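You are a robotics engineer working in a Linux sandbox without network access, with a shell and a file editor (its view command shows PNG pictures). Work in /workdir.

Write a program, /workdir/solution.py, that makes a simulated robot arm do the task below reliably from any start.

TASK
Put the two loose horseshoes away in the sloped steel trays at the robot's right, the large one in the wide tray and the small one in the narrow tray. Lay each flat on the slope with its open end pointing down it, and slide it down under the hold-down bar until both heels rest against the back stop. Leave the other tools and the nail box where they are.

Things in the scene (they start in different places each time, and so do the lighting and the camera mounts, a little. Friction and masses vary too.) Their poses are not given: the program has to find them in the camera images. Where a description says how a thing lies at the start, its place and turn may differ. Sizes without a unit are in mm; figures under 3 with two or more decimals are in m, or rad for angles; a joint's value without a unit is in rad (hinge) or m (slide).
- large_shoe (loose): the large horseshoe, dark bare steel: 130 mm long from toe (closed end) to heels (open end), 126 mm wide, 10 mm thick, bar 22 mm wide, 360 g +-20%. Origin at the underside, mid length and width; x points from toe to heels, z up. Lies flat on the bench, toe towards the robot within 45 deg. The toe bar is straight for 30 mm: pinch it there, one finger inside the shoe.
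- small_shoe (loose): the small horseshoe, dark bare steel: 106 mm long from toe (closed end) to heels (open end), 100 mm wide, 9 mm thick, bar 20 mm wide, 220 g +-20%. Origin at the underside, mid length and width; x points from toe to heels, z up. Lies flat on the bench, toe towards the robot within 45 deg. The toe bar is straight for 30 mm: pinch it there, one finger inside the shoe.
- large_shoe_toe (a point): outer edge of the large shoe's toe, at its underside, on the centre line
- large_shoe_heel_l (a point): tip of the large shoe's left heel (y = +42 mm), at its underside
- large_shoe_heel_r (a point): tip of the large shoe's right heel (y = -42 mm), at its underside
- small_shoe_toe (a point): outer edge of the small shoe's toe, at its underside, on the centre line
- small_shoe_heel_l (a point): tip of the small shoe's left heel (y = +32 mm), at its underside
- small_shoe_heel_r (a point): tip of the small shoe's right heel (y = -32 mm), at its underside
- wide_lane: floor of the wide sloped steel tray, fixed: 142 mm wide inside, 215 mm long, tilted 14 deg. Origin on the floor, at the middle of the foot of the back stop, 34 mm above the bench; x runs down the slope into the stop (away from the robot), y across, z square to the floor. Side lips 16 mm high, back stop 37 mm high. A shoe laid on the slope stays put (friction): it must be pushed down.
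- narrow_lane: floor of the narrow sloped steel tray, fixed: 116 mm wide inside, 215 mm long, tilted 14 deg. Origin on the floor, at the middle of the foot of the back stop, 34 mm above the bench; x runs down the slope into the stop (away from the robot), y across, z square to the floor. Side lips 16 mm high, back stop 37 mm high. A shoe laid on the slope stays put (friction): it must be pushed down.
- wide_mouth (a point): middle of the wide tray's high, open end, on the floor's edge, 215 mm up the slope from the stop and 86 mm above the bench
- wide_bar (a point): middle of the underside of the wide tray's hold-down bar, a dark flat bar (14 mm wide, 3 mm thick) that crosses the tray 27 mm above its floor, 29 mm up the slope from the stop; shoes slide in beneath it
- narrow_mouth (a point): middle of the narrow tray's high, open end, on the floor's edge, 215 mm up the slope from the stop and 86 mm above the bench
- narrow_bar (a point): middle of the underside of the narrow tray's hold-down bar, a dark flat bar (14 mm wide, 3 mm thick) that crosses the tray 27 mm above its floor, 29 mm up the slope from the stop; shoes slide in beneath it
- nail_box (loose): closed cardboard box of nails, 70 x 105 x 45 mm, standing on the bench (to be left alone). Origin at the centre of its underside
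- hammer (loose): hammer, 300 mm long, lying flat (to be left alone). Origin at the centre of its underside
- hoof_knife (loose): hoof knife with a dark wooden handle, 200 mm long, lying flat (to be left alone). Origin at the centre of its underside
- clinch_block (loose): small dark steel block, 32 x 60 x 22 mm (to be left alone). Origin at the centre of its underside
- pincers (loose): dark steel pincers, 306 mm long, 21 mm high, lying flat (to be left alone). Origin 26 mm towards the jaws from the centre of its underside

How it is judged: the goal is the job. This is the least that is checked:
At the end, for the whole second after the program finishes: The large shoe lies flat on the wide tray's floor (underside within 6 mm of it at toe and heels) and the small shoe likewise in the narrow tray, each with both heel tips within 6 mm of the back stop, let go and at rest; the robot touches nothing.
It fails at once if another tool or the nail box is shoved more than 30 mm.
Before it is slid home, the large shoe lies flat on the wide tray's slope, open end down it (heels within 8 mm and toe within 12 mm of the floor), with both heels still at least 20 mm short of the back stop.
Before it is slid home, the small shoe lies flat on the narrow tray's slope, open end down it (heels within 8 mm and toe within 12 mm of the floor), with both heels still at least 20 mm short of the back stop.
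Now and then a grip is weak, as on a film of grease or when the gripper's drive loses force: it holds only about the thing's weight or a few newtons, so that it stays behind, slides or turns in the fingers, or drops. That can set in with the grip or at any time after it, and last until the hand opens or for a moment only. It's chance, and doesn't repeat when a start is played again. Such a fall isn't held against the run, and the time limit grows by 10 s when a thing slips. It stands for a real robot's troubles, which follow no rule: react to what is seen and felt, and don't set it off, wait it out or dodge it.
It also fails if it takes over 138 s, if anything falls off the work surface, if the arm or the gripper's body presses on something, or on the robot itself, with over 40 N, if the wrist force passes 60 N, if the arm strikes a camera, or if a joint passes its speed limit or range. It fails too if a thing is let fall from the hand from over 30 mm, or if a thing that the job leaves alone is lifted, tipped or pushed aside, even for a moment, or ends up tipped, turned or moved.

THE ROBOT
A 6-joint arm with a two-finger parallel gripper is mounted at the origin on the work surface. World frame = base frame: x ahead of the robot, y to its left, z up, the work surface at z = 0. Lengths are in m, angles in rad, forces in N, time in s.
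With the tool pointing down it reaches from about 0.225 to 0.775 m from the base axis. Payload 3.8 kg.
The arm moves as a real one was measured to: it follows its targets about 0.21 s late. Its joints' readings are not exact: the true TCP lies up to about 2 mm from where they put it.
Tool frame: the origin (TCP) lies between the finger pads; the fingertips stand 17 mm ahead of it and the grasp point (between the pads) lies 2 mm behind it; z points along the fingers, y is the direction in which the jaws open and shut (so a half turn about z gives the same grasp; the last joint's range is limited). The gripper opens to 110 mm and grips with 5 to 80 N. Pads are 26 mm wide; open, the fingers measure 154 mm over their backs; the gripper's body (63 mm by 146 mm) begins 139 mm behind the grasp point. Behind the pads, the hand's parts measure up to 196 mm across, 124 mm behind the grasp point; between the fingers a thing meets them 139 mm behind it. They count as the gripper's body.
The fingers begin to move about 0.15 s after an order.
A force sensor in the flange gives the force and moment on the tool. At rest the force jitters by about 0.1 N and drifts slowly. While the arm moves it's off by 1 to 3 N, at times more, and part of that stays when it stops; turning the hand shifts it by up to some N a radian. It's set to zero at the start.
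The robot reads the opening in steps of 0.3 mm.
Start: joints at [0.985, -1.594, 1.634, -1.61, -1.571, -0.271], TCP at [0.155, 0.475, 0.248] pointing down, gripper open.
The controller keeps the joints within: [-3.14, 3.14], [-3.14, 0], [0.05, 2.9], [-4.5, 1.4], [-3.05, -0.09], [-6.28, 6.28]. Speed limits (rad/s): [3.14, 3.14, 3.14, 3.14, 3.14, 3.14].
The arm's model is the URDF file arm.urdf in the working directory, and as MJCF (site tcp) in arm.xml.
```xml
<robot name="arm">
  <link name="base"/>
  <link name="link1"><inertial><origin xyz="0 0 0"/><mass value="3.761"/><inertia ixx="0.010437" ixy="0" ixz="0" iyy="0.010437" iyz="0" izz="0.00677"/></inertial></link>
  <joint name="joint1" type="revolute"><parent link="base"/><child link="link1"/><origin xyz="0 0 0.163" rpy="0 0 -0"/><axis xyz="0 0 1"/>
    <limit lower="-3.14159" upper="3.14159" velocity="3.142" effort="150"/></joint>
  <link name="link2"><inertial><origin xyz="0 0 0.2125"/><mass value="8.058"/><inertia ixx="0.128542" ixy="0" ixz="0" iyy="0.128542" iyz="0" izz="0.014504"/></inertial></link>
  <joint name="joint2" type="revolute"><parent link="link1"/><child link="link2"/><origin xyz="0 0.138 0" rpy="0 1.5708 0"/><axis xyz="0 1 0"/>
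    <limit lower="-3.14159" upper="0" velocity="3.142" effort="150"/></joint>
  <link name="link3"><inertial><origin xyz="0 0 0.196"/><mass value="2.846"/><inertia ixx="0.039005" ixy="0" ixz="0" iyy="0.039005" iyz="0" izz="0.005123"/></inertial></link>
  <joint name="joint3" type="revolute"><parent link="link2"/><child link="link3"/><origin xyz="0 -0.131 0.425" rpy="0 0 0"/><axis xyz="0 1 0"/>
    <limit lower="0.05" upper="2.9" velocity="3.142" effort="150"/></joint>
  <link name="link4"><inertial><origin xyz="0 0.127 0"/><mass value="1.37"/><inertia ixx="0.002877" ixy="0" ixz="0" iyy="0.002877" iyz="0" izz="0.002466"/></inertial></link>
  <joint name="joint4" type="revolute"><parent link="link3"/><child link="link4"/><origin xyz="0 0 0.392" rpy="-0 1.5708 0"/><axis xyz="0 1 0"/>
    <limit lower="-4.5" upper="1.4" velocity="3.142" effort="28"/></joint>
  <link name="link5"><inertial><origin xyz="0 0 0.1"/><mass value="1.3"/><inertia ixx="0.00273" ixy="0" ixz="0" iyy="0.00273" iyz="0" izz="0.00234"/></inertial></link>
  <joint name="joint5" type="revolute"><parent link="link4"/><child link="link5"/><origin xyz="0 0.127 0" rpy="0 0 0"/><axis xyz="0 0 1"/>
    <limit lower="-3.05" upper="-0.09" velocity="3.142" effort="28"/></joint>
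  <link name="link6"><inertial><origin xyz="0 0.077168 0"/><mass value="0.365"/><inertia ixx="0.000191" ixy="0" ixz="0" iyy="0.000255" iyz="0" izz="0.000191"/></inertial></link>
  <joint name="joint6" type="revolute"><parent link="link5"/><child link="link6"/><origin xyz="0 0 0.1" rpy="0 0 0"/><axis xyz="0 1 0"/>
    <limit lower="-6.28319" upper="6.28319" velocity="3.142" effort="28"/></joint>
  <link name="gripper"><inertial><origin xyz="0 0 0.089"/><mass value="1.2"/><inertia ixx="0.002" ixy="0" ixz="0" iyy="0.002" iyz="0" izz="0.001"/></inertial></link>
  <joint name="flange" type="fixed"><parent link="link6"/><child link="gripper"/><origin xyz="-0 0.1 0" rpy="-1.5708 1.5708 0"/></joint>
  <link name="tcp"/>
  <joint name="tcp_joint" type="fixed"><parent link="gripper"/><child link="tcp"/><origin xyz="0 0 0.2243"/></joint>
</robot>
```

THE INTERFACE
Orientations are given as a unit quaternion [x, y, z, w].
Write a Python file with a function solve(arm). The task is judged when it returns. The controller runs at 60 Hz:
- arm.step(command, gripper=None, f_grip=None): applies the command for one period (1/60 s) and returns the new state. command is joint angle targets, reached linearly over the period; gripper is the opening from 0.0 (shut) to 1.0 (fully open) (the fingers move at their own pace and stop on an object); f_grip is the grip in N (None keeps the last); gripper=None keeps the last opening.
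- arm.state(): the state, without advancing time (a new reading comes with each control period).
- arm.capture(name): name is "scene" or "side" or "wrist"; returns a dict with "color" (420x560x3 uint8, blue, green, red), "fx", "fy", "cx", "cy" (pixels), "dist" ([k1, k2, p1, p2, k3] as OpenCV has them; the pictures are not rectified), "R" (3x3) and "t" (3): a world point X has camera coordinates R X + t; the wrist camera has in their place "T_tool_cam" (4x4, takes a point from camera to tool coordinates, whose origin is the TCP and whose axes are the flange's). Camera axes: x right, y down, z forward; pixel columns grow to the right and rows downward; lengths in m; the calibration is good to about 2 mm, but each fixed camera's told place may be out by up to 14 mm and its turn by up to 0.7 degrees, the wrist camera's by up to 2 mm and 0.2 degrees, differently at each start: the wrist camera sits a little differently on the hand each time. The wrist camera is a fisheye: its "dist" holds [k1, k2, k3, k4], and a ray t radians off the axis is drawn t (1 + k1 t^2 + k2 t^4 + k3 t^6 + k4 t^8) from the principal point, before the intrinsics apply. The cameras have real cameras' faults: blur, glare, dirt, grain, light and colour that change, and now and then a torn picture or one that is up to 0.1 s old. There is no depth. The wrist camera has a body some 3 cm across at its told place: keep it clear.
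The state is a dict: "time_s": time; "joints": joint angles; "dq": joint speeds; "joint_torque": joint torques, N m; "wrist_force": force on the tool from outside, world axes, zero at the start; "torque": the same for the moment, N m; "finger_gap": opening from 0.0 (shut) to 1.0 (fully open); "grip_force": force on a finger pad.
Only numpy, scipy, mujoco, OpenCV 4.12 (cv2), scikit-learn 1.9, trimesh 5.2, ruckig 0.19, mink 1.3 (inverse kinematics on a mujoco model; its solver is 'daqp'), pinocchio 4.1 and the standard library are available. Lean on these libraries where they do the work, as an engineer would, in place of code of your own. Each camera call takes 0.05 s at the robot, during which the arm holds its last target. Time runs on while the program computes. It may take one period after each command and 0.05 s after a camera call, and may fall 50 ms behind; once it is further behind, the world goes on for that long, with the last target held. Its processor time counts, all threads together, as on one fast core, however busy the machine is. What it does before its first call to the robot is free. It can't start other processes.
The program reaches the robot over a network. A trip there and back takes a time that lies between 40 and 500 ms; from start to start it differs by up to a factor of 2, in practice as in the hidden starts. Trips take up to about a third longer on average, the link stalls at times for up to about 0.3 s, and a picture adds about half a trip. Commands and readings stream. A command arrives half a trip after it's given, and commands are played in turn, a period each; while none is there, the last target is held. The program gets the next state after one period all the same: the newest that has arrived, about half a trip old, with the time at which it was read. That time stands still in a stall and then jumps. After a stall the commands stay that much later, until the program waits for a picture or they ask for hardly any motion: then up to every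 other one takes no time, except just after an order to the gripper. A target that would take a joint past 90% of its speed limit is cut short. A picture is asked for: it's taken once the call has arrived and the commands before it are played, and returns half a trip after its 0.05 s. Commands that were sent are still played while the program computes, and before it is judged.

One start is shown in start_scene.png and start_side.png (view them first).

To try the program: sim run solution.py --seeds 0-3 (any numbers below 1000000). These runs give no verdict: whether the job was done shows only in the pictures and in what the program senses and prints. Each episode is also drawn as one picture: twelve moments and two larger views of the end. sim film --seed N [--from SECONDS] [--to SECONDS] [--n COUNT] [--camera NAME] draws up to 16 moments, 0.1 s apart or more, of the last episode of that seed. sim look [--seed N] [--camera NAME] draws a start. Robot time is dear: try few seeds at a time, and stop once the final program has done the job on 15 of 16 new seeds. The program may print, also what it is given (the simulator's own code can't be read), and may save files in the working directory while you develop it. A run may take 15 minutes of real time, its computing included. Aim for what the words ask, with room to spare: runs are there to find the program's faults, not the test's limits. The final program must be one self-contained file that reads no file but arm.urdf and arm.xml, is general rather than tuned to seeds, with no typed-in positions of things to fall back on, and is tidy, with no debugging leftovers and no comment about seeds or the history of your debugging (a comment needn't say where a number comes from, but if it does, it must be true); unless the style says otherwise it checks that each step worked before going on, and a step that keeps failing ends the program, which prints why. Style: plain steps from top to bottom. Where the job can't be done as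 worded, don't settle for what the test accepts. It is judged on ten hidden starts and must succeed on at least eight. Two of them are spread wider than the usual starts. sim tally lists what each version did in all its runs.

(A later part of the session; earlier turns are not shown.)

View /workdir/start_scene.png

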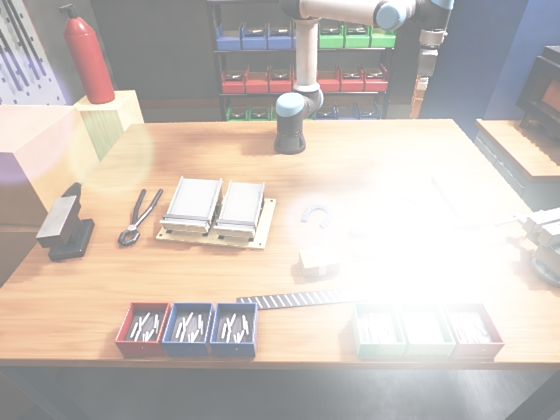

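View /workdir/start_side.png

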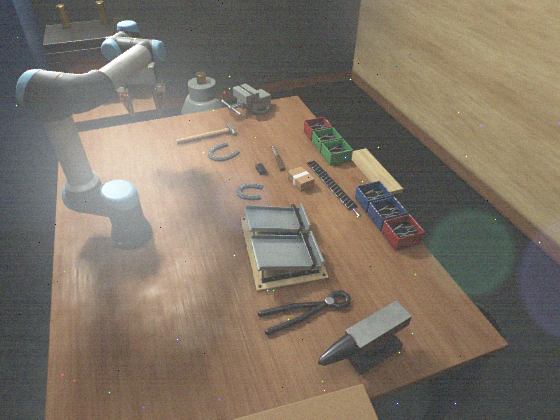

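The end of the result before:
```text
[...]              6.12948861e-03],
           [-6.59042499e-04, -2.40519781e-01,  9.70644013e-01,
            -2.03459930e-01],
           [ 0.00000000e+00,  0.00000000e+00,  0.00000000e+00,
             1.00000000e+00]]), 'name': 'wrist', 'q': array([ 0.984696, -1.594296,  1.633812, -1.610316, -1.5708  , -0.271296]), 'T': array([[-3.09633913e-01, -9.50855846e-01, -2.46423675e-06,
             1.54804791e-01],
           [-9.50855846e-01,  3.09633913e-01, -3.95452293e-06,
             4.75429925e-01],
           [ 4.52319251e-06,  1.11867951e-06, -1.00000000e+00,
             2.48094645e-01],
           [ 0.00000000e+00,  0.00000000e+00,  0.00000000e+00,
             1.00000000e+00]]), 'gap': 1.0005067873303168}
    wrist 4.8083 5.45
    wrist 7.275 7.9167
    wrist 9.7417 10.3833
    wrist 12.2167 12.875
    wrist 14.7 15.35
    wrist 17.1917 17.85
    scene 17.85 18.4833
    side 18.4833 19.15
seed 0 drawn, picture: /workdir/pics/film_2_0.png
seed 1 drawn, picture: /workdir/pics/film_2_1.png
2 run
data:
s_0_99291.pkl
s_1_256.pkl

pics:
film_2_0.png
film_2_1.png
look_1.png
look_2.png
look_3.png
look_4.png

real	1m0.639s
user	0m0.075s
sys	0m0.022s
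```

```bash
cd /workdir; cat > dev/mont.py <<'EOF'
import pickle,sys,cv2,numpy as np
shots=pickle.load(open(sys.argv[1],'rb'))[0]
idx=eval(sys.argv[2]) if len(sys.argv)>2 else range(len(shots))
ims=[shots[i]['color'].copy() for i in idx]
for i,im in zip(idx,ims): cv2.putText(im,str(i),(5,20),0,.7,(0,255,0),2)
nc=min(3,len(ims))
while len(ims)%nc: ims.append(ims[0]*0)
cv2.imwrite(sys.argv[3] if len(sys.argv)>3 else 'pics/m.png',np.vstack([np.hstack(ims[i:i+nc]) for i in range(0,len(ims),nc)]))
EOF
python dev/mont.py data/s_0_*.pkl "range(3,9)" pics/m0.png;python dev/mont.py data/s_1_*.pkl "range(3,9)" pics/m1.png
```

View /workdir/pics/m0.png

View /workdir/pics/m1.png

View /workdir/pics/film_2_1.png

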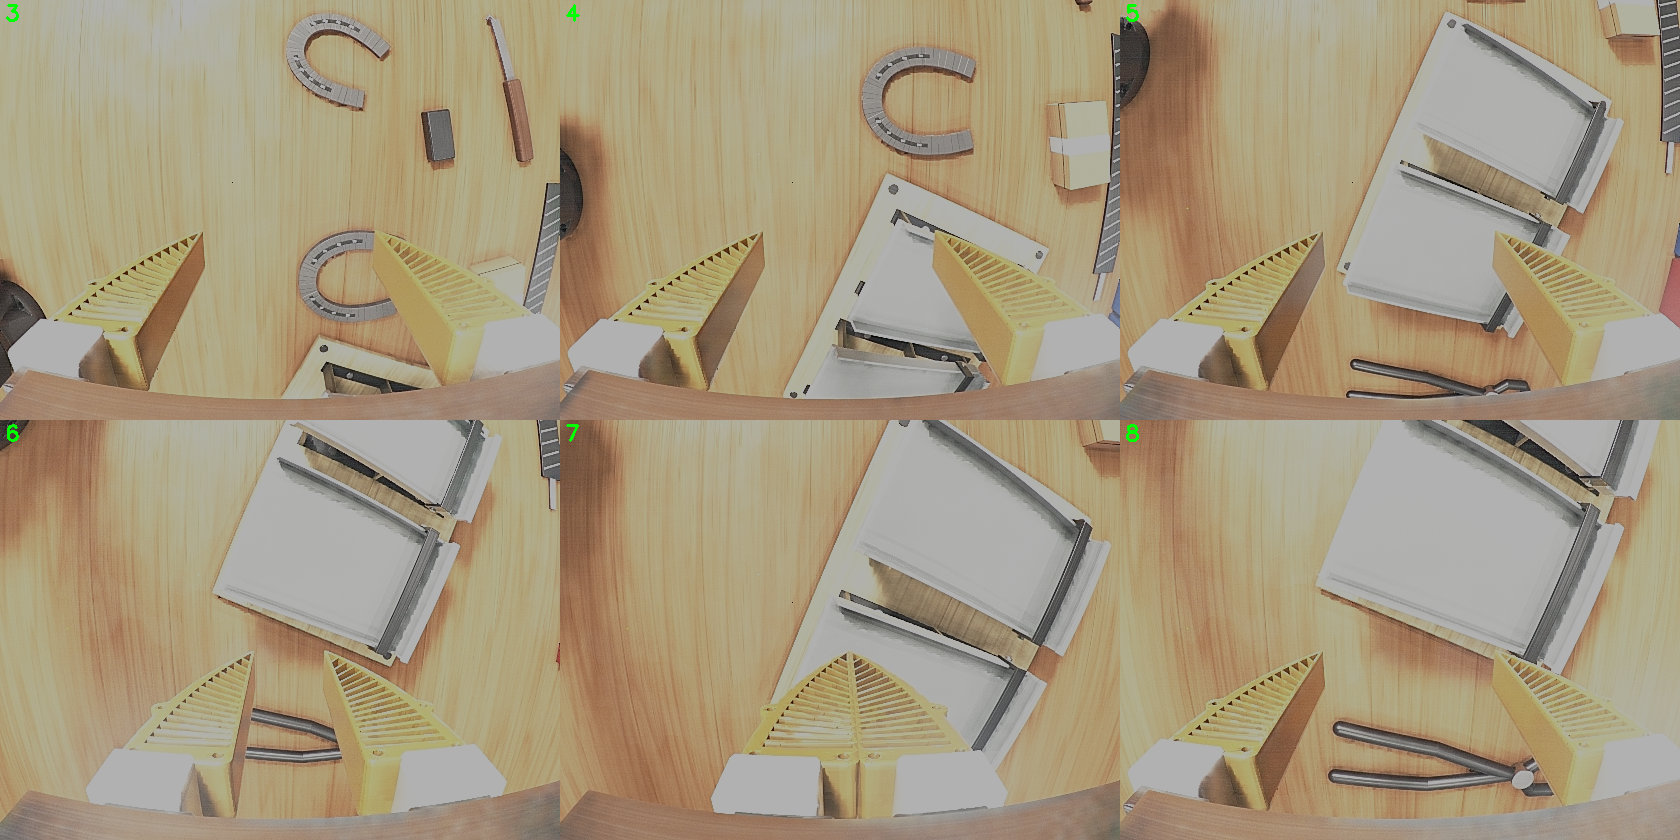

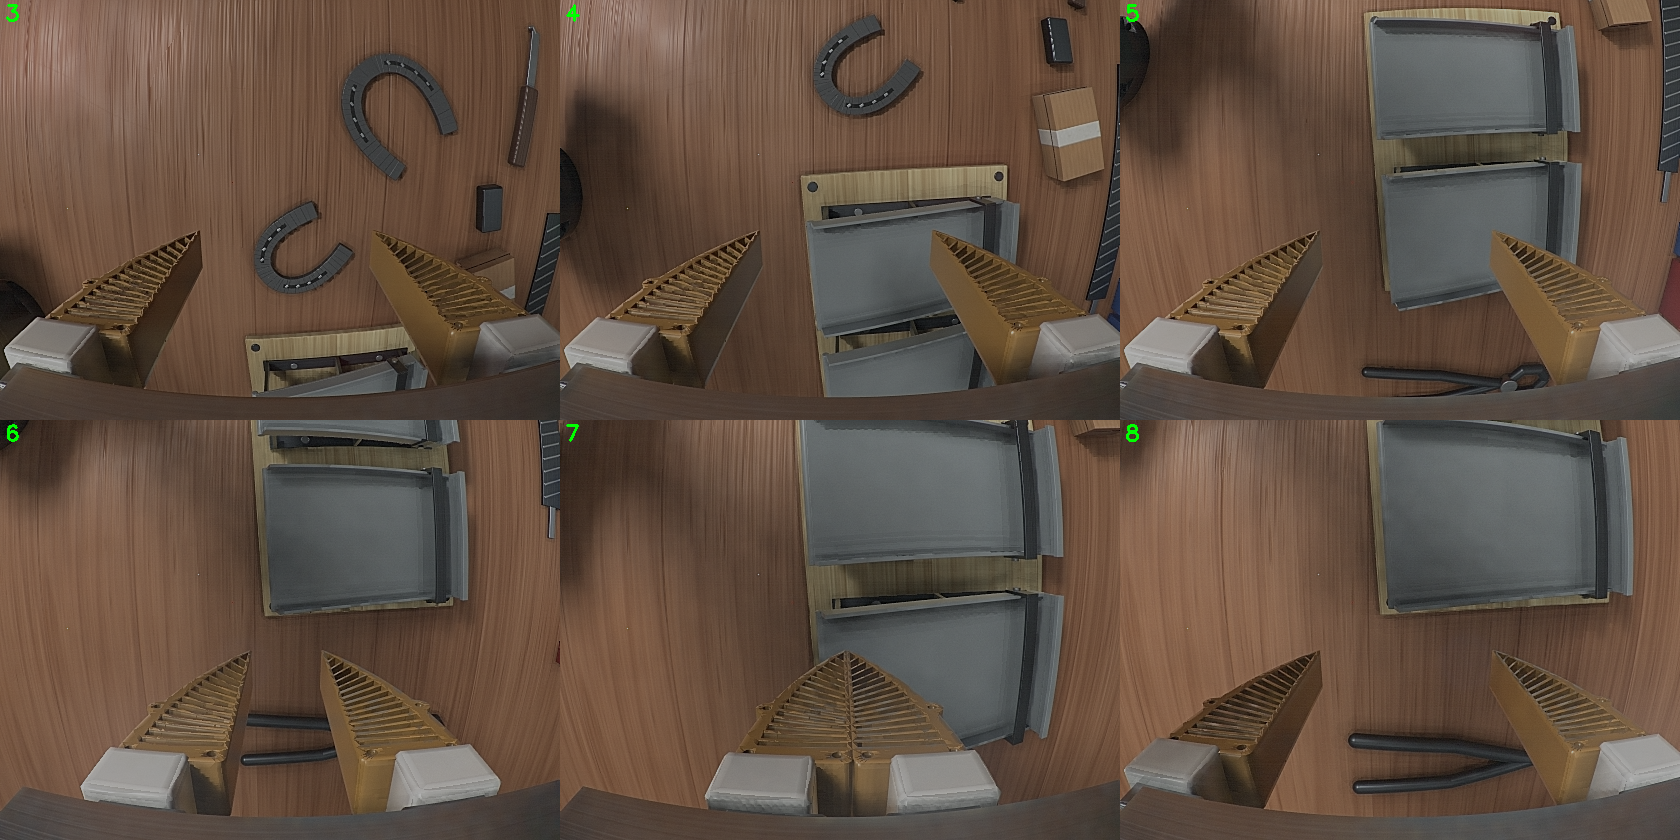

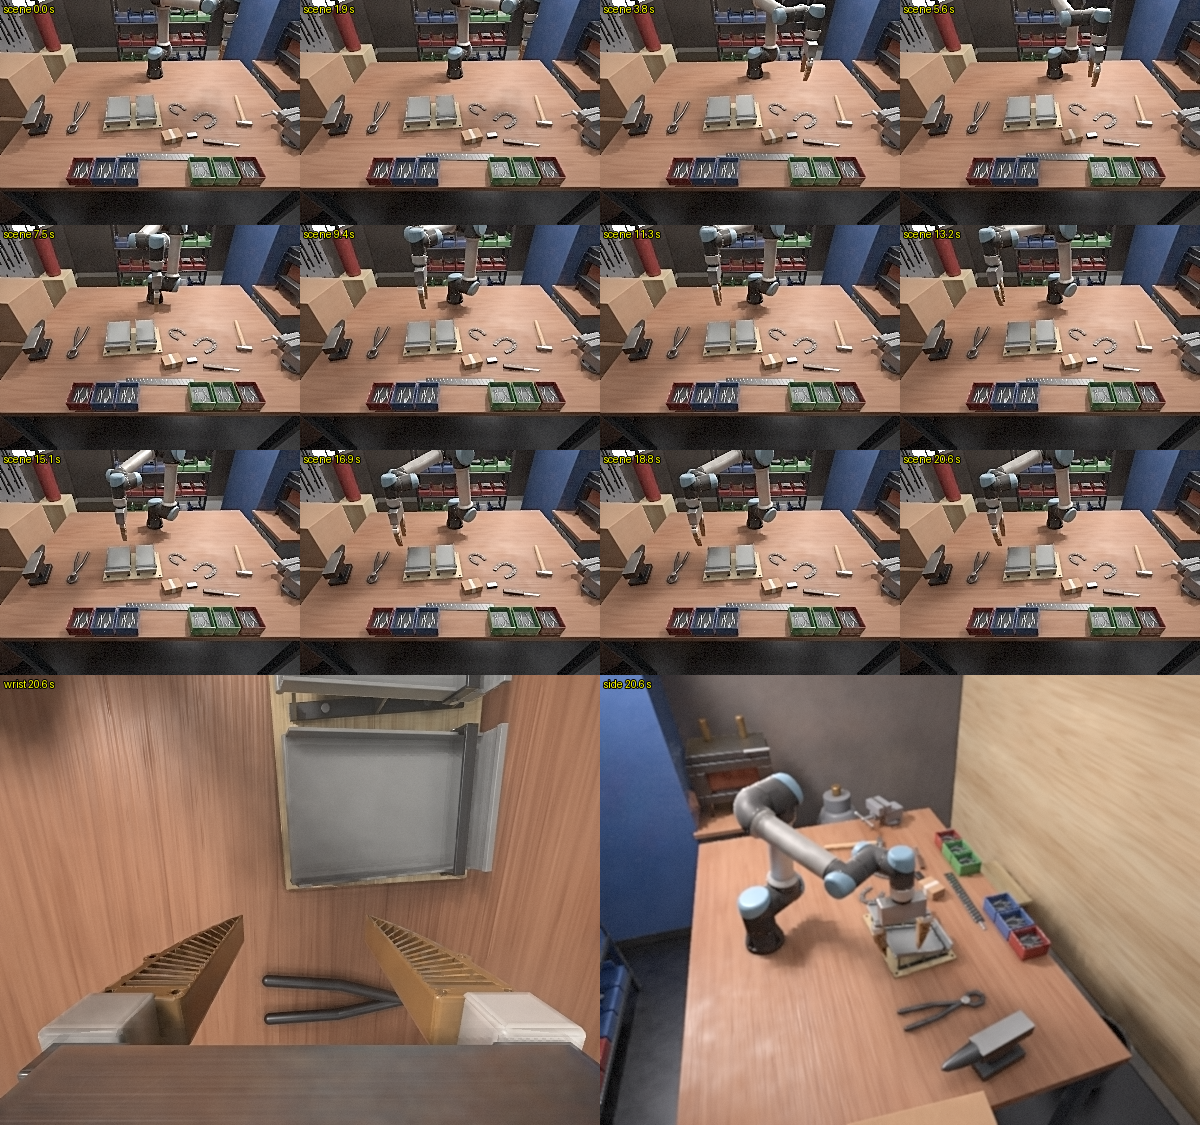

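```bash
cd /workdir; cat > dev/lib.py <<'EOF'
import pickle,glob,cv2,numpy as np
def load(k): return pickle.load(open(glob.glob(f'/workdir/data/s_{k}_*.pkl')[0],'rb'))
def proj(c,X):
    X=np.asarray(X,float)
    T=np.linalg.inv(c['T']@c['T_tool_cam']); P=X@T[:3,:3].T+T[:3,3]
    r=np.hypot(P[...,0],P[...,1])+1e-12; t=np.arctan2(r,P[...,2]); d=t*(1+c['dist'][0]*t*t)/r
    return np.stack([c['fx']*d*P[...,0]+c['cx'],c['fy']*d*P[...,1]+c['cy']],-1)
def ortho(c,T,xr,yr,res):
    xs=np.arange(xr[0],xr[1],res); ys=np.arange(yr[1],yr[0],-res); X,Y=np.meshgrid(xs,ys)
    P=np.stack([X,Y,0*X],-1)@T[:3,:3].T+T[:3,3]; uv=proj(c,P).astype(np.float32)
    return cv2.remap(c['color'],uv[...,0],uv[...,1],cv2.INTER_CUBIC)
def pose(x,y,z,yaw=0,pitch=0):
    from scipy.spatial.transform import Rotation as R
    T=np.eye(4); T[:3,:3]=R.from_euler('ZY',[yaw,pitch]).as_matrix(); T[:3,3]=x,y,z; return T
EOF
cat > dev/t1.py <<'EOF'
from lib import *
rows=[]
for k in (0,1):
    s=load(k)[0]
    rows.append(np.hstack([ortho(s[i],pose(0,0,.01),(.35,.8),(-.1,.5),.001) for i in (3,4)]+[ortho(s[i],pose(0,0,.06),(.35,.8),(-.45,.15),.001) for i in (5,6)]))
cv2.imwrite('/workdir/pics/m.png',np.vstack(rows))
EOF
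python dev/t1.py
```

View /workdir/pics/m.png

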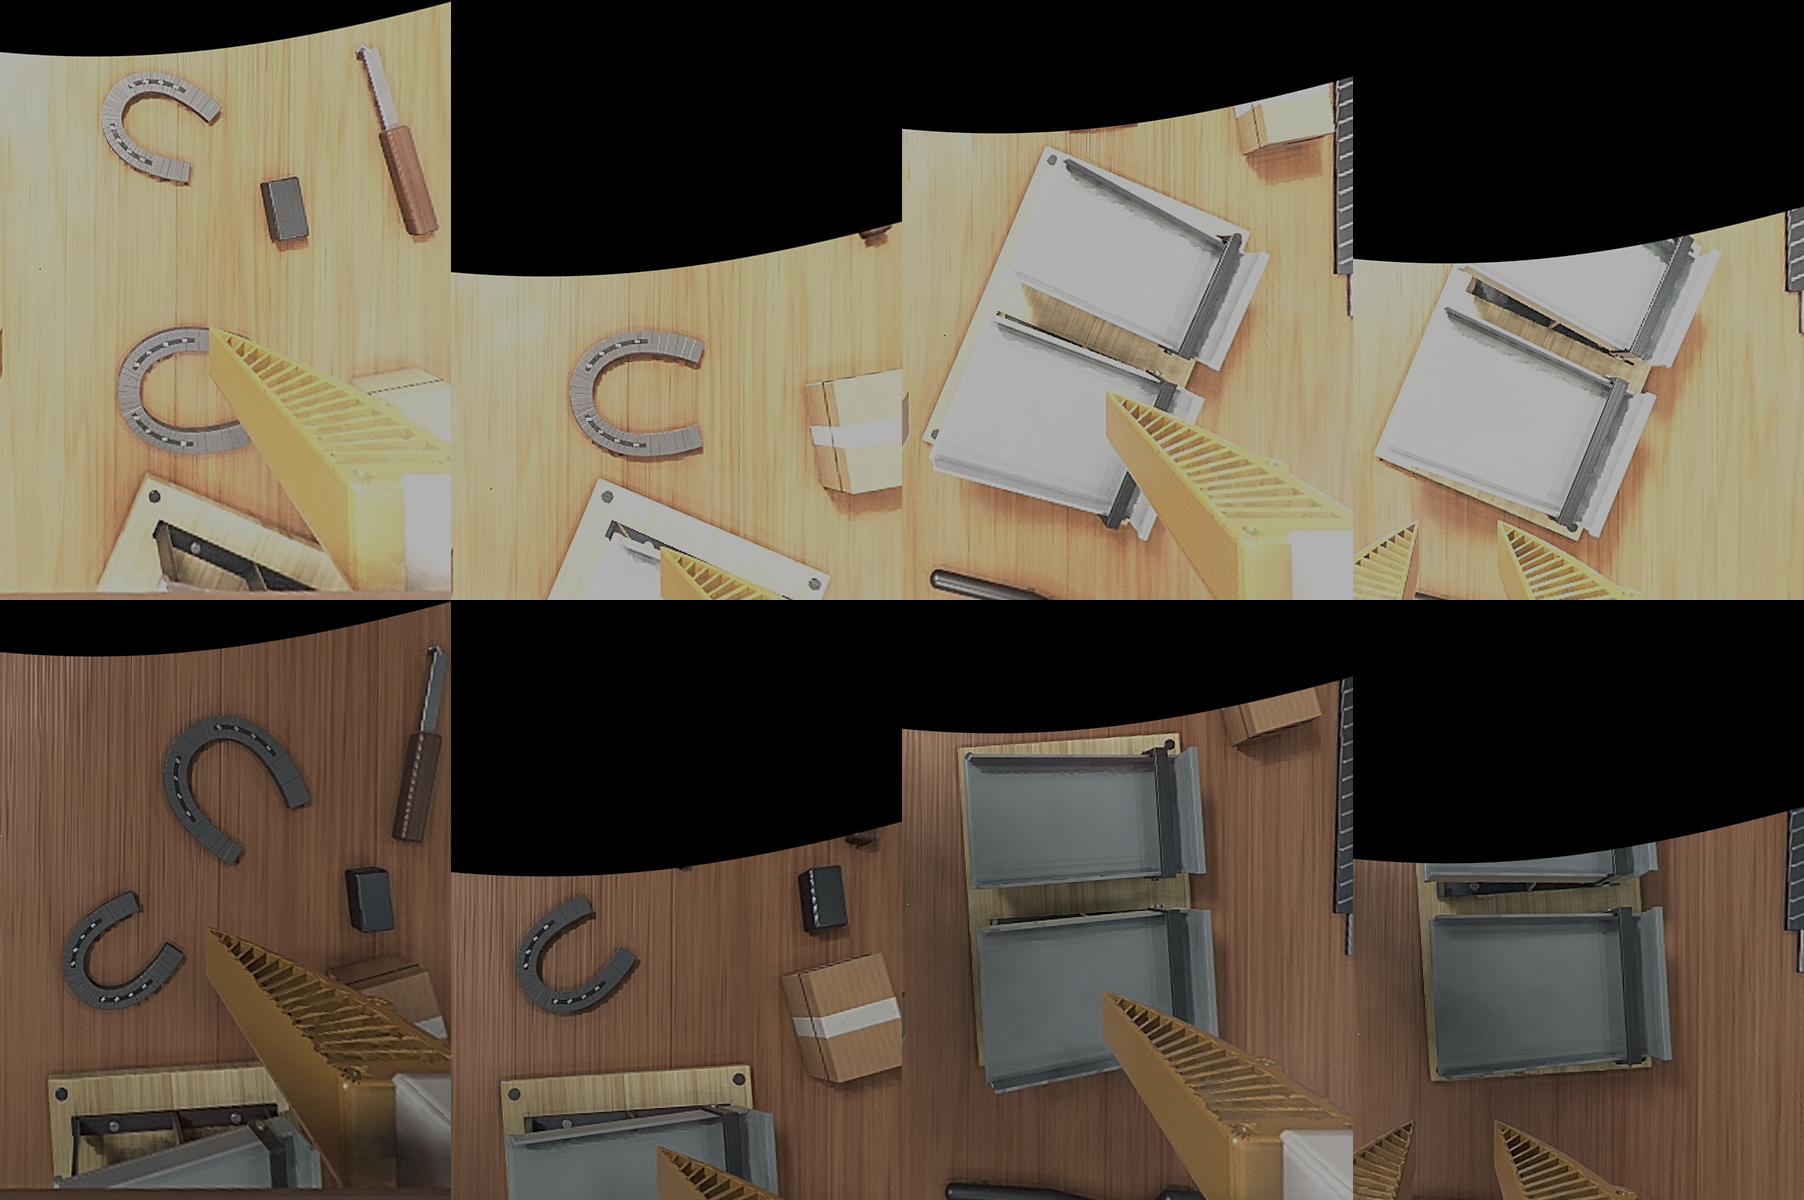

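```bash
cd /workdir; cat > dev/t1.py <<'EOF'
from lib import *
s0=load(0)[0]; s1=load(1)[0]
def grid(im,xr,yr,res,st=.01):
    im=im.copy()
    for x in np.arange(np.ceil(xr[0]/st),xr[1]/st)*st:
        for y in np.arange(np.ceil(yr[0]/st),yr[1]/st)*st:
            cv2.circle(im,(int(round((x-xr[0])/res)),int(round((yr[1]-y)/res))),3 if abs(x)+abs(y)<1e-6 else 1,(0,255,0),-1)
    return im
r=(-.08,.08);res=.0003
L=[(s0[4],pose(.536,.106,.01,-.0)),(s1[3],pose(.583,.312,.01,-.70)),(s0[3],pose(.506,.373,.009,-.42)),(s1[4],pose(.472,.146,.009,.72))]
ims=[grid(cv2.convertScaleAbs(ortho(c,T,r,r,res),alpha=1.3 if i%2==0 else 2.2),r,r,res) for i,(c,T) in enumerate(L)]
cv2.imwrite('/workdir/pics/m.png',np.vstack([np.hstack(ims[:2]),np.hstack(ims[2:])]))
a=lambda c,g:cv2.convertScaleAbs(cv2.resize(c['color'][0:330,210:540],None,fx=2.6,fy=2.6,interpolation=cv2.INTER_CUBIC),alpha=g)
cv2.imwrite('/workdir/pics/m1.png',np.vstack([np.hstack([a(s0[7],1.3),a(s1[7],1.8)]),np.hstack([a(s0[8],1.3),a(s1[8],1.8)])]))
EOF
python dev/t1.py
```

View /workdir/pics/m.png

View /workdir/pics/m1.png

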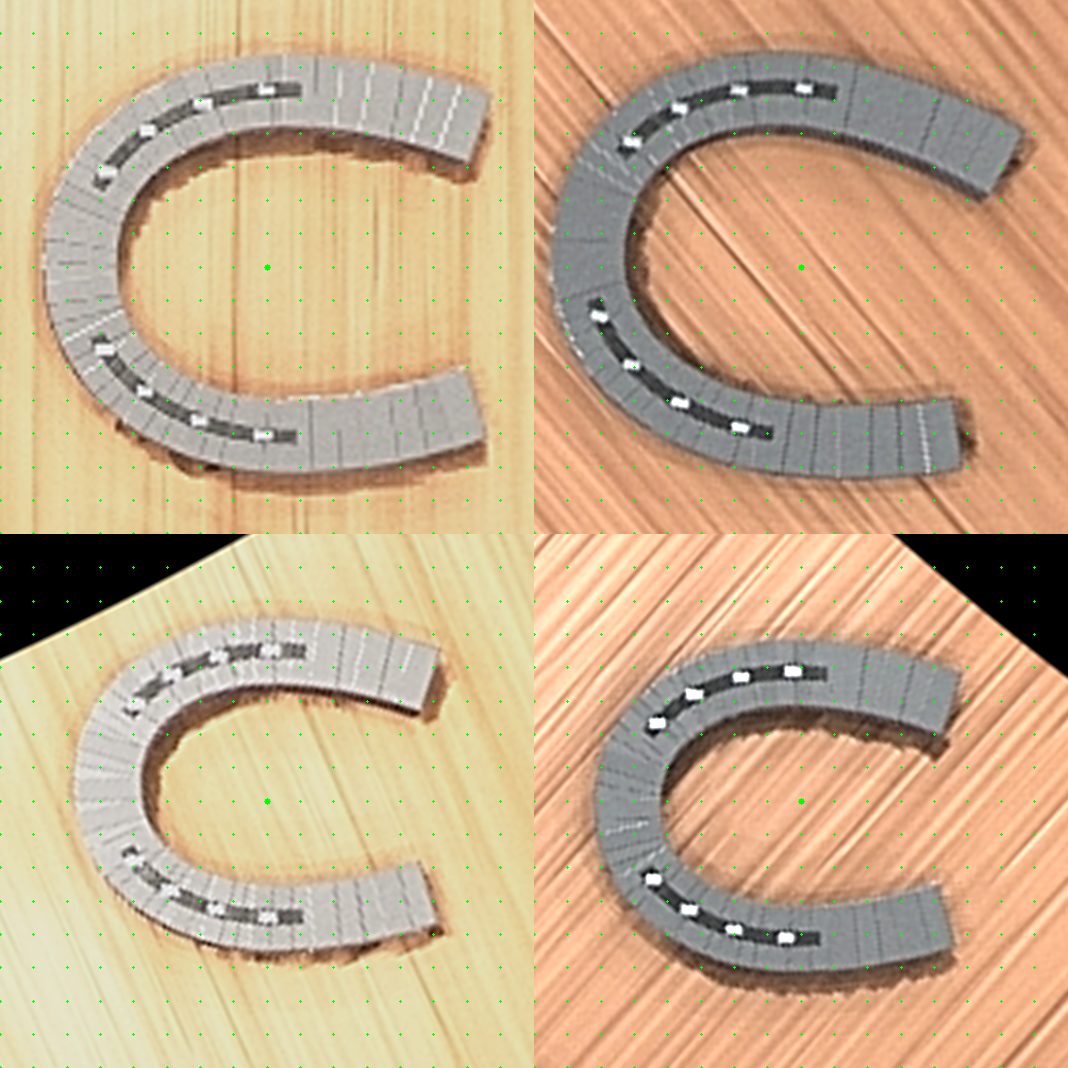

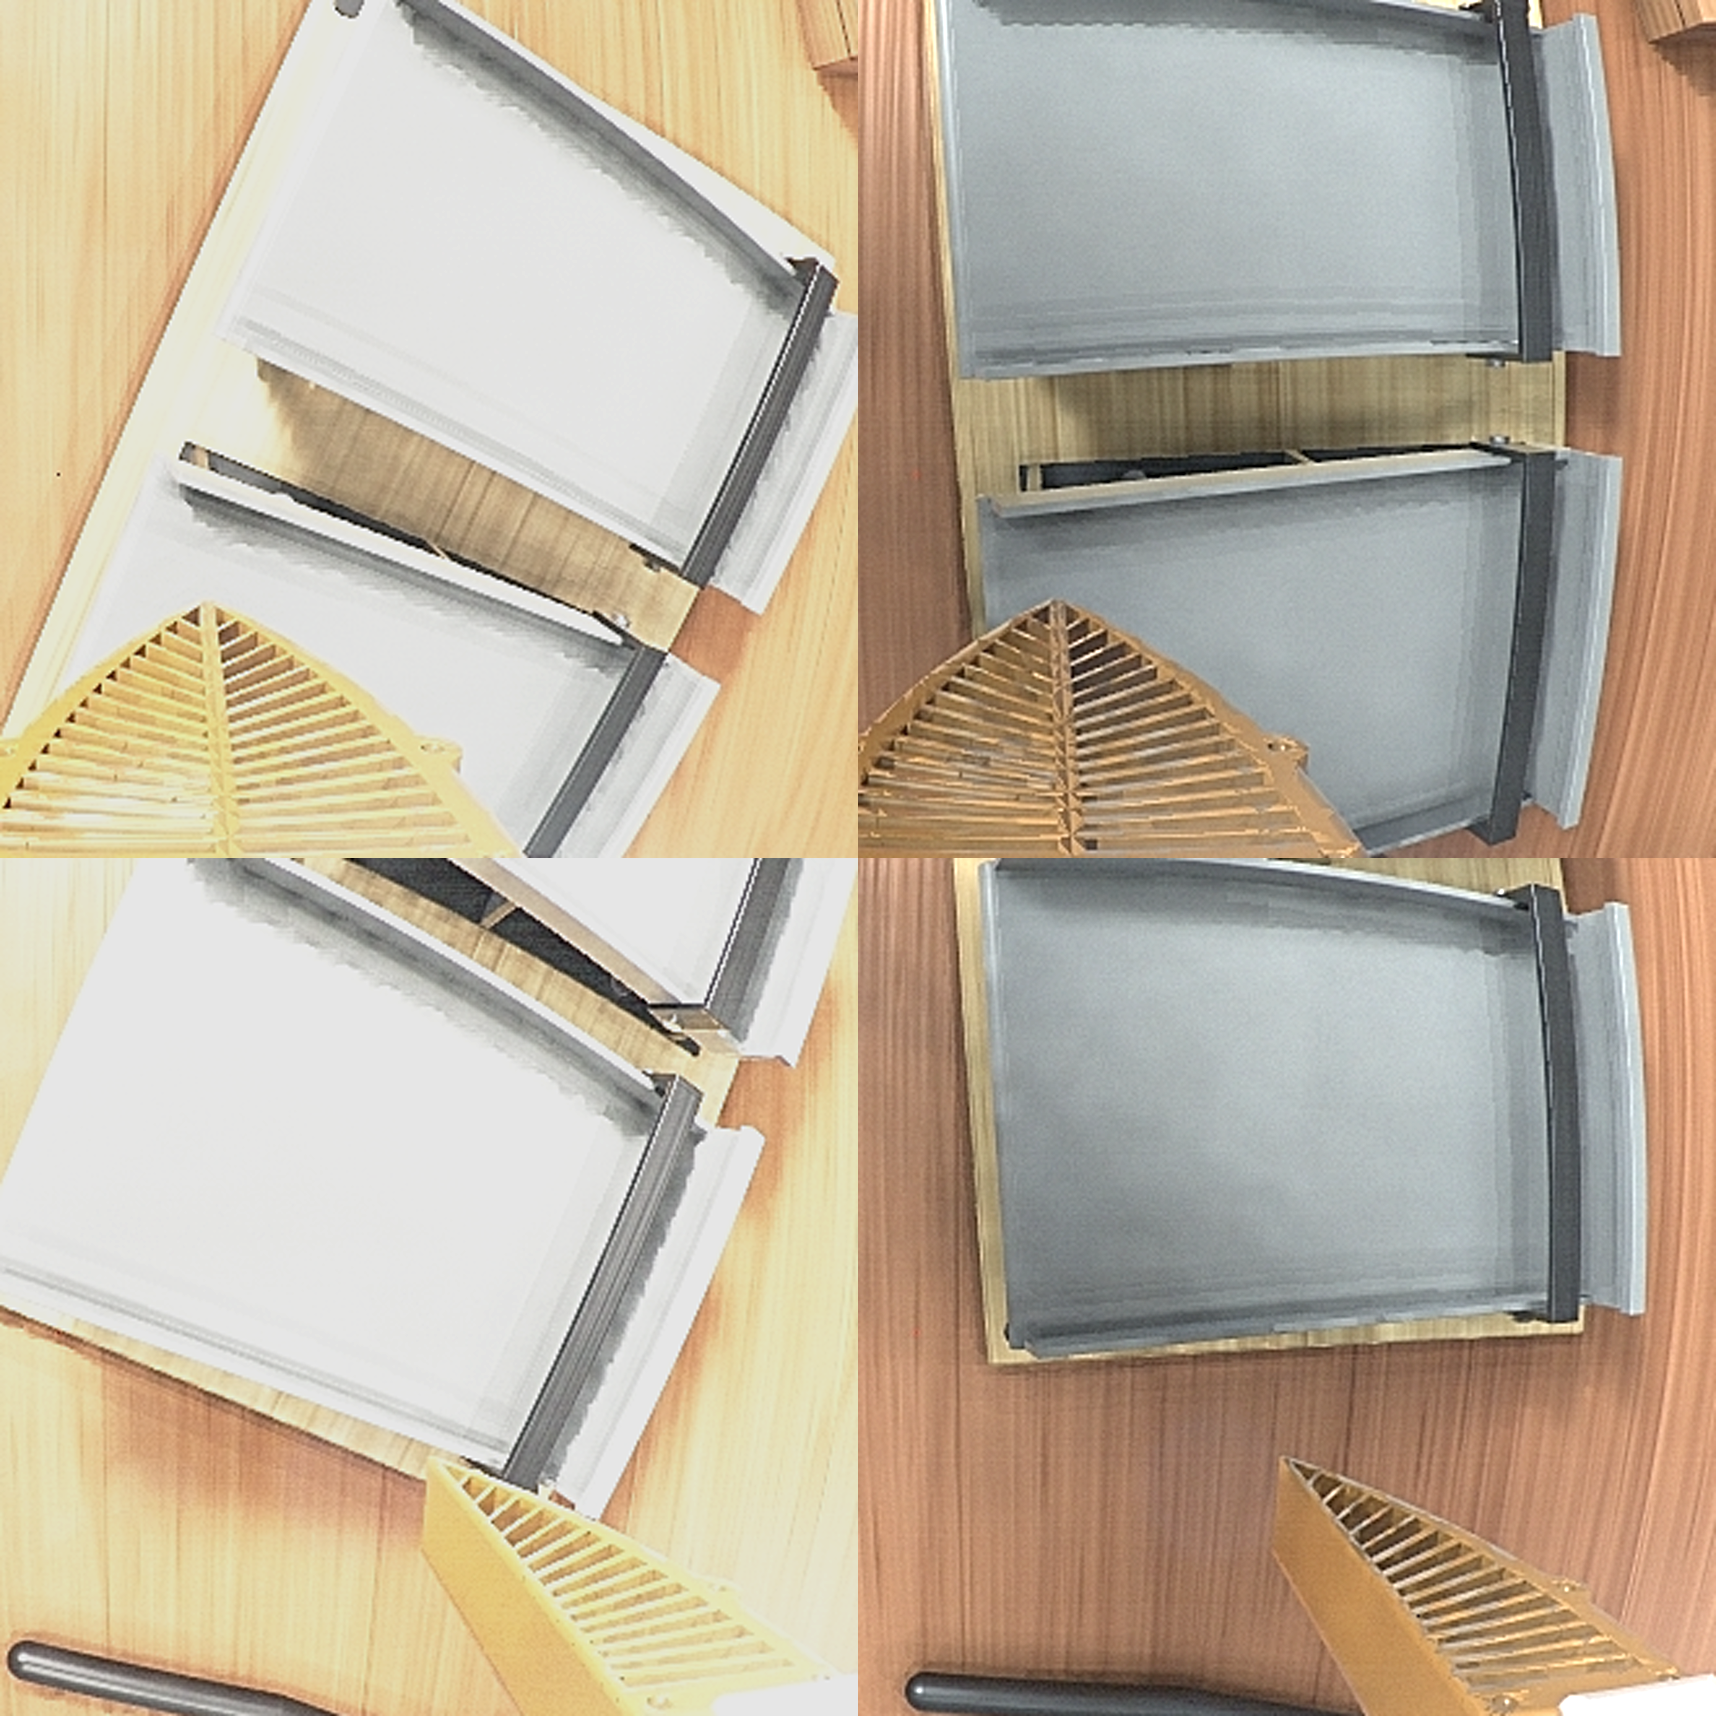

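```bash
cd /workdir; cat > dev/t2.py <<'EOF'
from lib import *
from scipy.interpolate import CubicSpline
from scipy.optimize import minimize
from scipy.ndimage import map_coordinates as mc
s0=load(0)[0]; s1=load(1)[0]
def feat(c):
    im=cv2.GaussianBlur(c['color'].astype(np.float32),(0,0),.8)+5; l=np.log(im); return l[...,2]-l[...,0]+.15*l[...,2]
def outline(P,w):
    P=np.vstack([P[:0:-1]*[1,-1],P]); s=np.r_[0,np.cumsum(np.linalg.norm(np.diff(P,axis=0),axis=1))]
    cs=CubicSpline(s,P); u=np.linspace(0,s[-1],70); C=cs(u); t=cs(u,1); t/=np.linalg.norm(t,axis=1)[:,None]; n=t[:,::-1]*[-1,1]
    k=np.linspace(-.35,.35,6)[:,None]*w
    return np.vstack([C+n*w/2,C-n*w/2,C[0]+k*n[0],C[-1]+k*n[-1]]),np.vstack([n,-n,[-t[0]]*6,[t[-1]]*6])
def score(c,f,T,P,w,h):
    p,n=outline(P,w); p=np.c_[p,np.full(len(p),h)]/1e3; n=np.c_[n,0*n[:,0]]
    cam=np.linalg.inv(T)@(c['T']@c['T_tool_cam'])[:,3]
    p[((cam[:3]-p)*n).sum(1)>0,2]=0
    W=lambda p:proj(c,p@T[:3,:3].T+T[:3,3])[:,::-1].T
    d=mc(f,W(p+n*.001),order=1)-mc(f,W(p-n*.001),order=1); return d.mean()/f.std(),W(p)
out=[]
for L,w,h,P0 in [([(s0[4],(.535,.107,0)),(s1[3],(.581,.315,-.84))],22,10,[(-54,0),(-48,22),(-27,43),(5,52),(36,49.5),(65,42)]),
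  ([(s0[3],(.504,.379,-.42)),(s1[4],(.467,.141,.72)),(s1[3],(.467,.141,.72))],20,9,[(-43,0),(-38,17),(-21,33),(5,40),(30,38),(53,32)])]:
    P0=np.array(P0,float); F=[feat(c) for c,_ in L]; ps=[]
    for (c,p),f in zip(L,F):
        g=lambda x:-score(c,f,pose(p[0]+x[0]/1e3,p[1]+x[1]/1e3,0,p[2]+x[2]/50),P0,w,h)[0]
        r=min((minimize(g,np.random.randn(3)*2,method='Nelder-Mead',options=dict(initial_simplex=np.random.randn(4,3)*2)) for _ in range(6)),key=lambda r:r.fun); ps.append(r.x); print(r.x,r.fun)
    def mk(x):
        P=P0.copy(); P[1,0]+=x[0]; P[2]+=x[1]*np.array([-.6,.8]); P[3,1]+=x[2]; P[4,1]+=x[3]; P[5]+=x[4:6]; return P
    def G(x): return -sum(score(c,f,pose(p[0]+y[0]/1e3,p[1]+y[1]/1e3,0,p[2]+y[2]/50),mk(x),w,h)[0] for (c,p),f,y in zip(L,F,x[6:].reshape(-1,3)))
    r=minimize(G,np.r_[np.zeros(6),np.ravel(ps)],method='Powell'); print(mk(r.x).round(1).tolist(),r.fun,r.x[6:])
    for (c,p),f,y in list(zip(L,F,r.x[6:].reshape(-1,3)))[:2]:
        uv=score(c,f,pose(p[0]+y[0]/1e3,p[1]+y[1]/1e3,0,p[2]+y[2]/50),mk(r.x),w,h)[1][::-1].T; o=np.maximum(uv.mean(0).astype(int)-75,0)
        im=cv2.resize(cv2.convertScaleAbs(c['color'][o[1]:o[1]+150,o[0]:o[0]+150],alpha=1.4),None,fx=3,fy=3,interpolation=cv2.INTER_CUBIC)
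        for q in (uv-o+.5)*3-.5: cv2.circle(im,tuple(np.round(q).astype(int).tolist()),1,(0,255,0),-1)
        out.append(im)
cv2.imwrite('/workdir/pics/m.png',np.hstack(out))
# rack: rectify on the lane plane
t=np.radians(14); rows=[]
def grid(im,xr,yr,res,st=.01):
    for x in np.arange(np.ceil(xr[0]/st),xr[1]/st)*st:
        for y in np.arange(np.ceil(yr[0]/st),yr[1]/st)*st:
            cv2.circle(im,(int(round((x-xr[0])/res)),int(round((yr[1]-y)/res))),3 if abs(x)+abs(y)<1e-6 else 1,(0,255,0),-1)
    return im
def back(c,uv,z):
    p=cv2.fisheye.undistortPoints(np.array([[uv]],float),np.array([[c['fx'],0,c['cx']],[0,c['fy'],c['cy']],[0,0,1]]),np.array(c['dist'])).ravel()
    T=c['T']@c['T_tool_cam']; d=T[:3,:3]@np.r_[p,1]; return T[:3,3]+d*(z-T[2,3])/d[2]
for c,pts in [(s1[7],[(1512-858,0),(1537-858,360),(1541-858,452),(1500-858,842)]),(s1[8],[(1548-858,888-858),(1565-858,1321-858)]),(s0[7],[(825,272),(697,585),(655,650)]),(s0[8],[(690,1085-858),(516,1482-858)])]:
    print([ (back(c,((p[0]+.5)/2.6-.5+210,(p[1]+.5)/2.6-.5),.0701)*1e3).round(1) for p in pts])
EOF
python dev/t2.py
```

View /workdir/pics/m.png

```text
[-1.07600903 -0.09649452 -0.44214008] -1.2493391036987305
[-3.07003393  5.8885656  -2.71794757] -1.1573998928070068
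[[-54.0, 0.0], [-48.9, 22.0], [-27.5, 43.7], [5.0, 52.0], [36.0, 49.6], [65.6, 41.4]] -2.4768958 [-0.51541685 -0.04542347 -0.39908303 -2.68249878  5.55269816 -2.44365343]
[ 0.07910088  1.05568337 -0.68897183] -1.22965407371521
[-0.75668893 -2.21744441 -1.05231191] -0.9096422791481018
[-3.01083953 -2.15466815 -0.73536146] -1.1193894147872925
[[-43.0, 0.0], [-38.7, 17.0], [-21.3, 33.5], [5.0, 40.1], [30.0, 38.4], [54.0, 32.6]] -3.3930402 [ 0.10133838  1.18602873 -0.36159808 -0.66192817 -2.18609738 -1.09685567
 -2.86153923 -1.83376497 -1.82259999]
[array([ 6.042e+02, -5.000e-01,  7.010e+01]), array([ 612.1, -126.6,   70.1]), array([ 616.2, -158.1,   70.1]), array([ 625.2, -311.4,   70.1])]
[array([ 618.2, -159.2,   70.1]), array([ 626.8, -311.6,   70.1])]
[array([676.6, -89.3,  70.1]), array([ 628.6, -205.8,   70.1]), array([ 614.3, -229.9,   70.1])]
[array([ 615.2, -230.7,   70.1]), array([ 557.6, -368.7,   70.1])]
```

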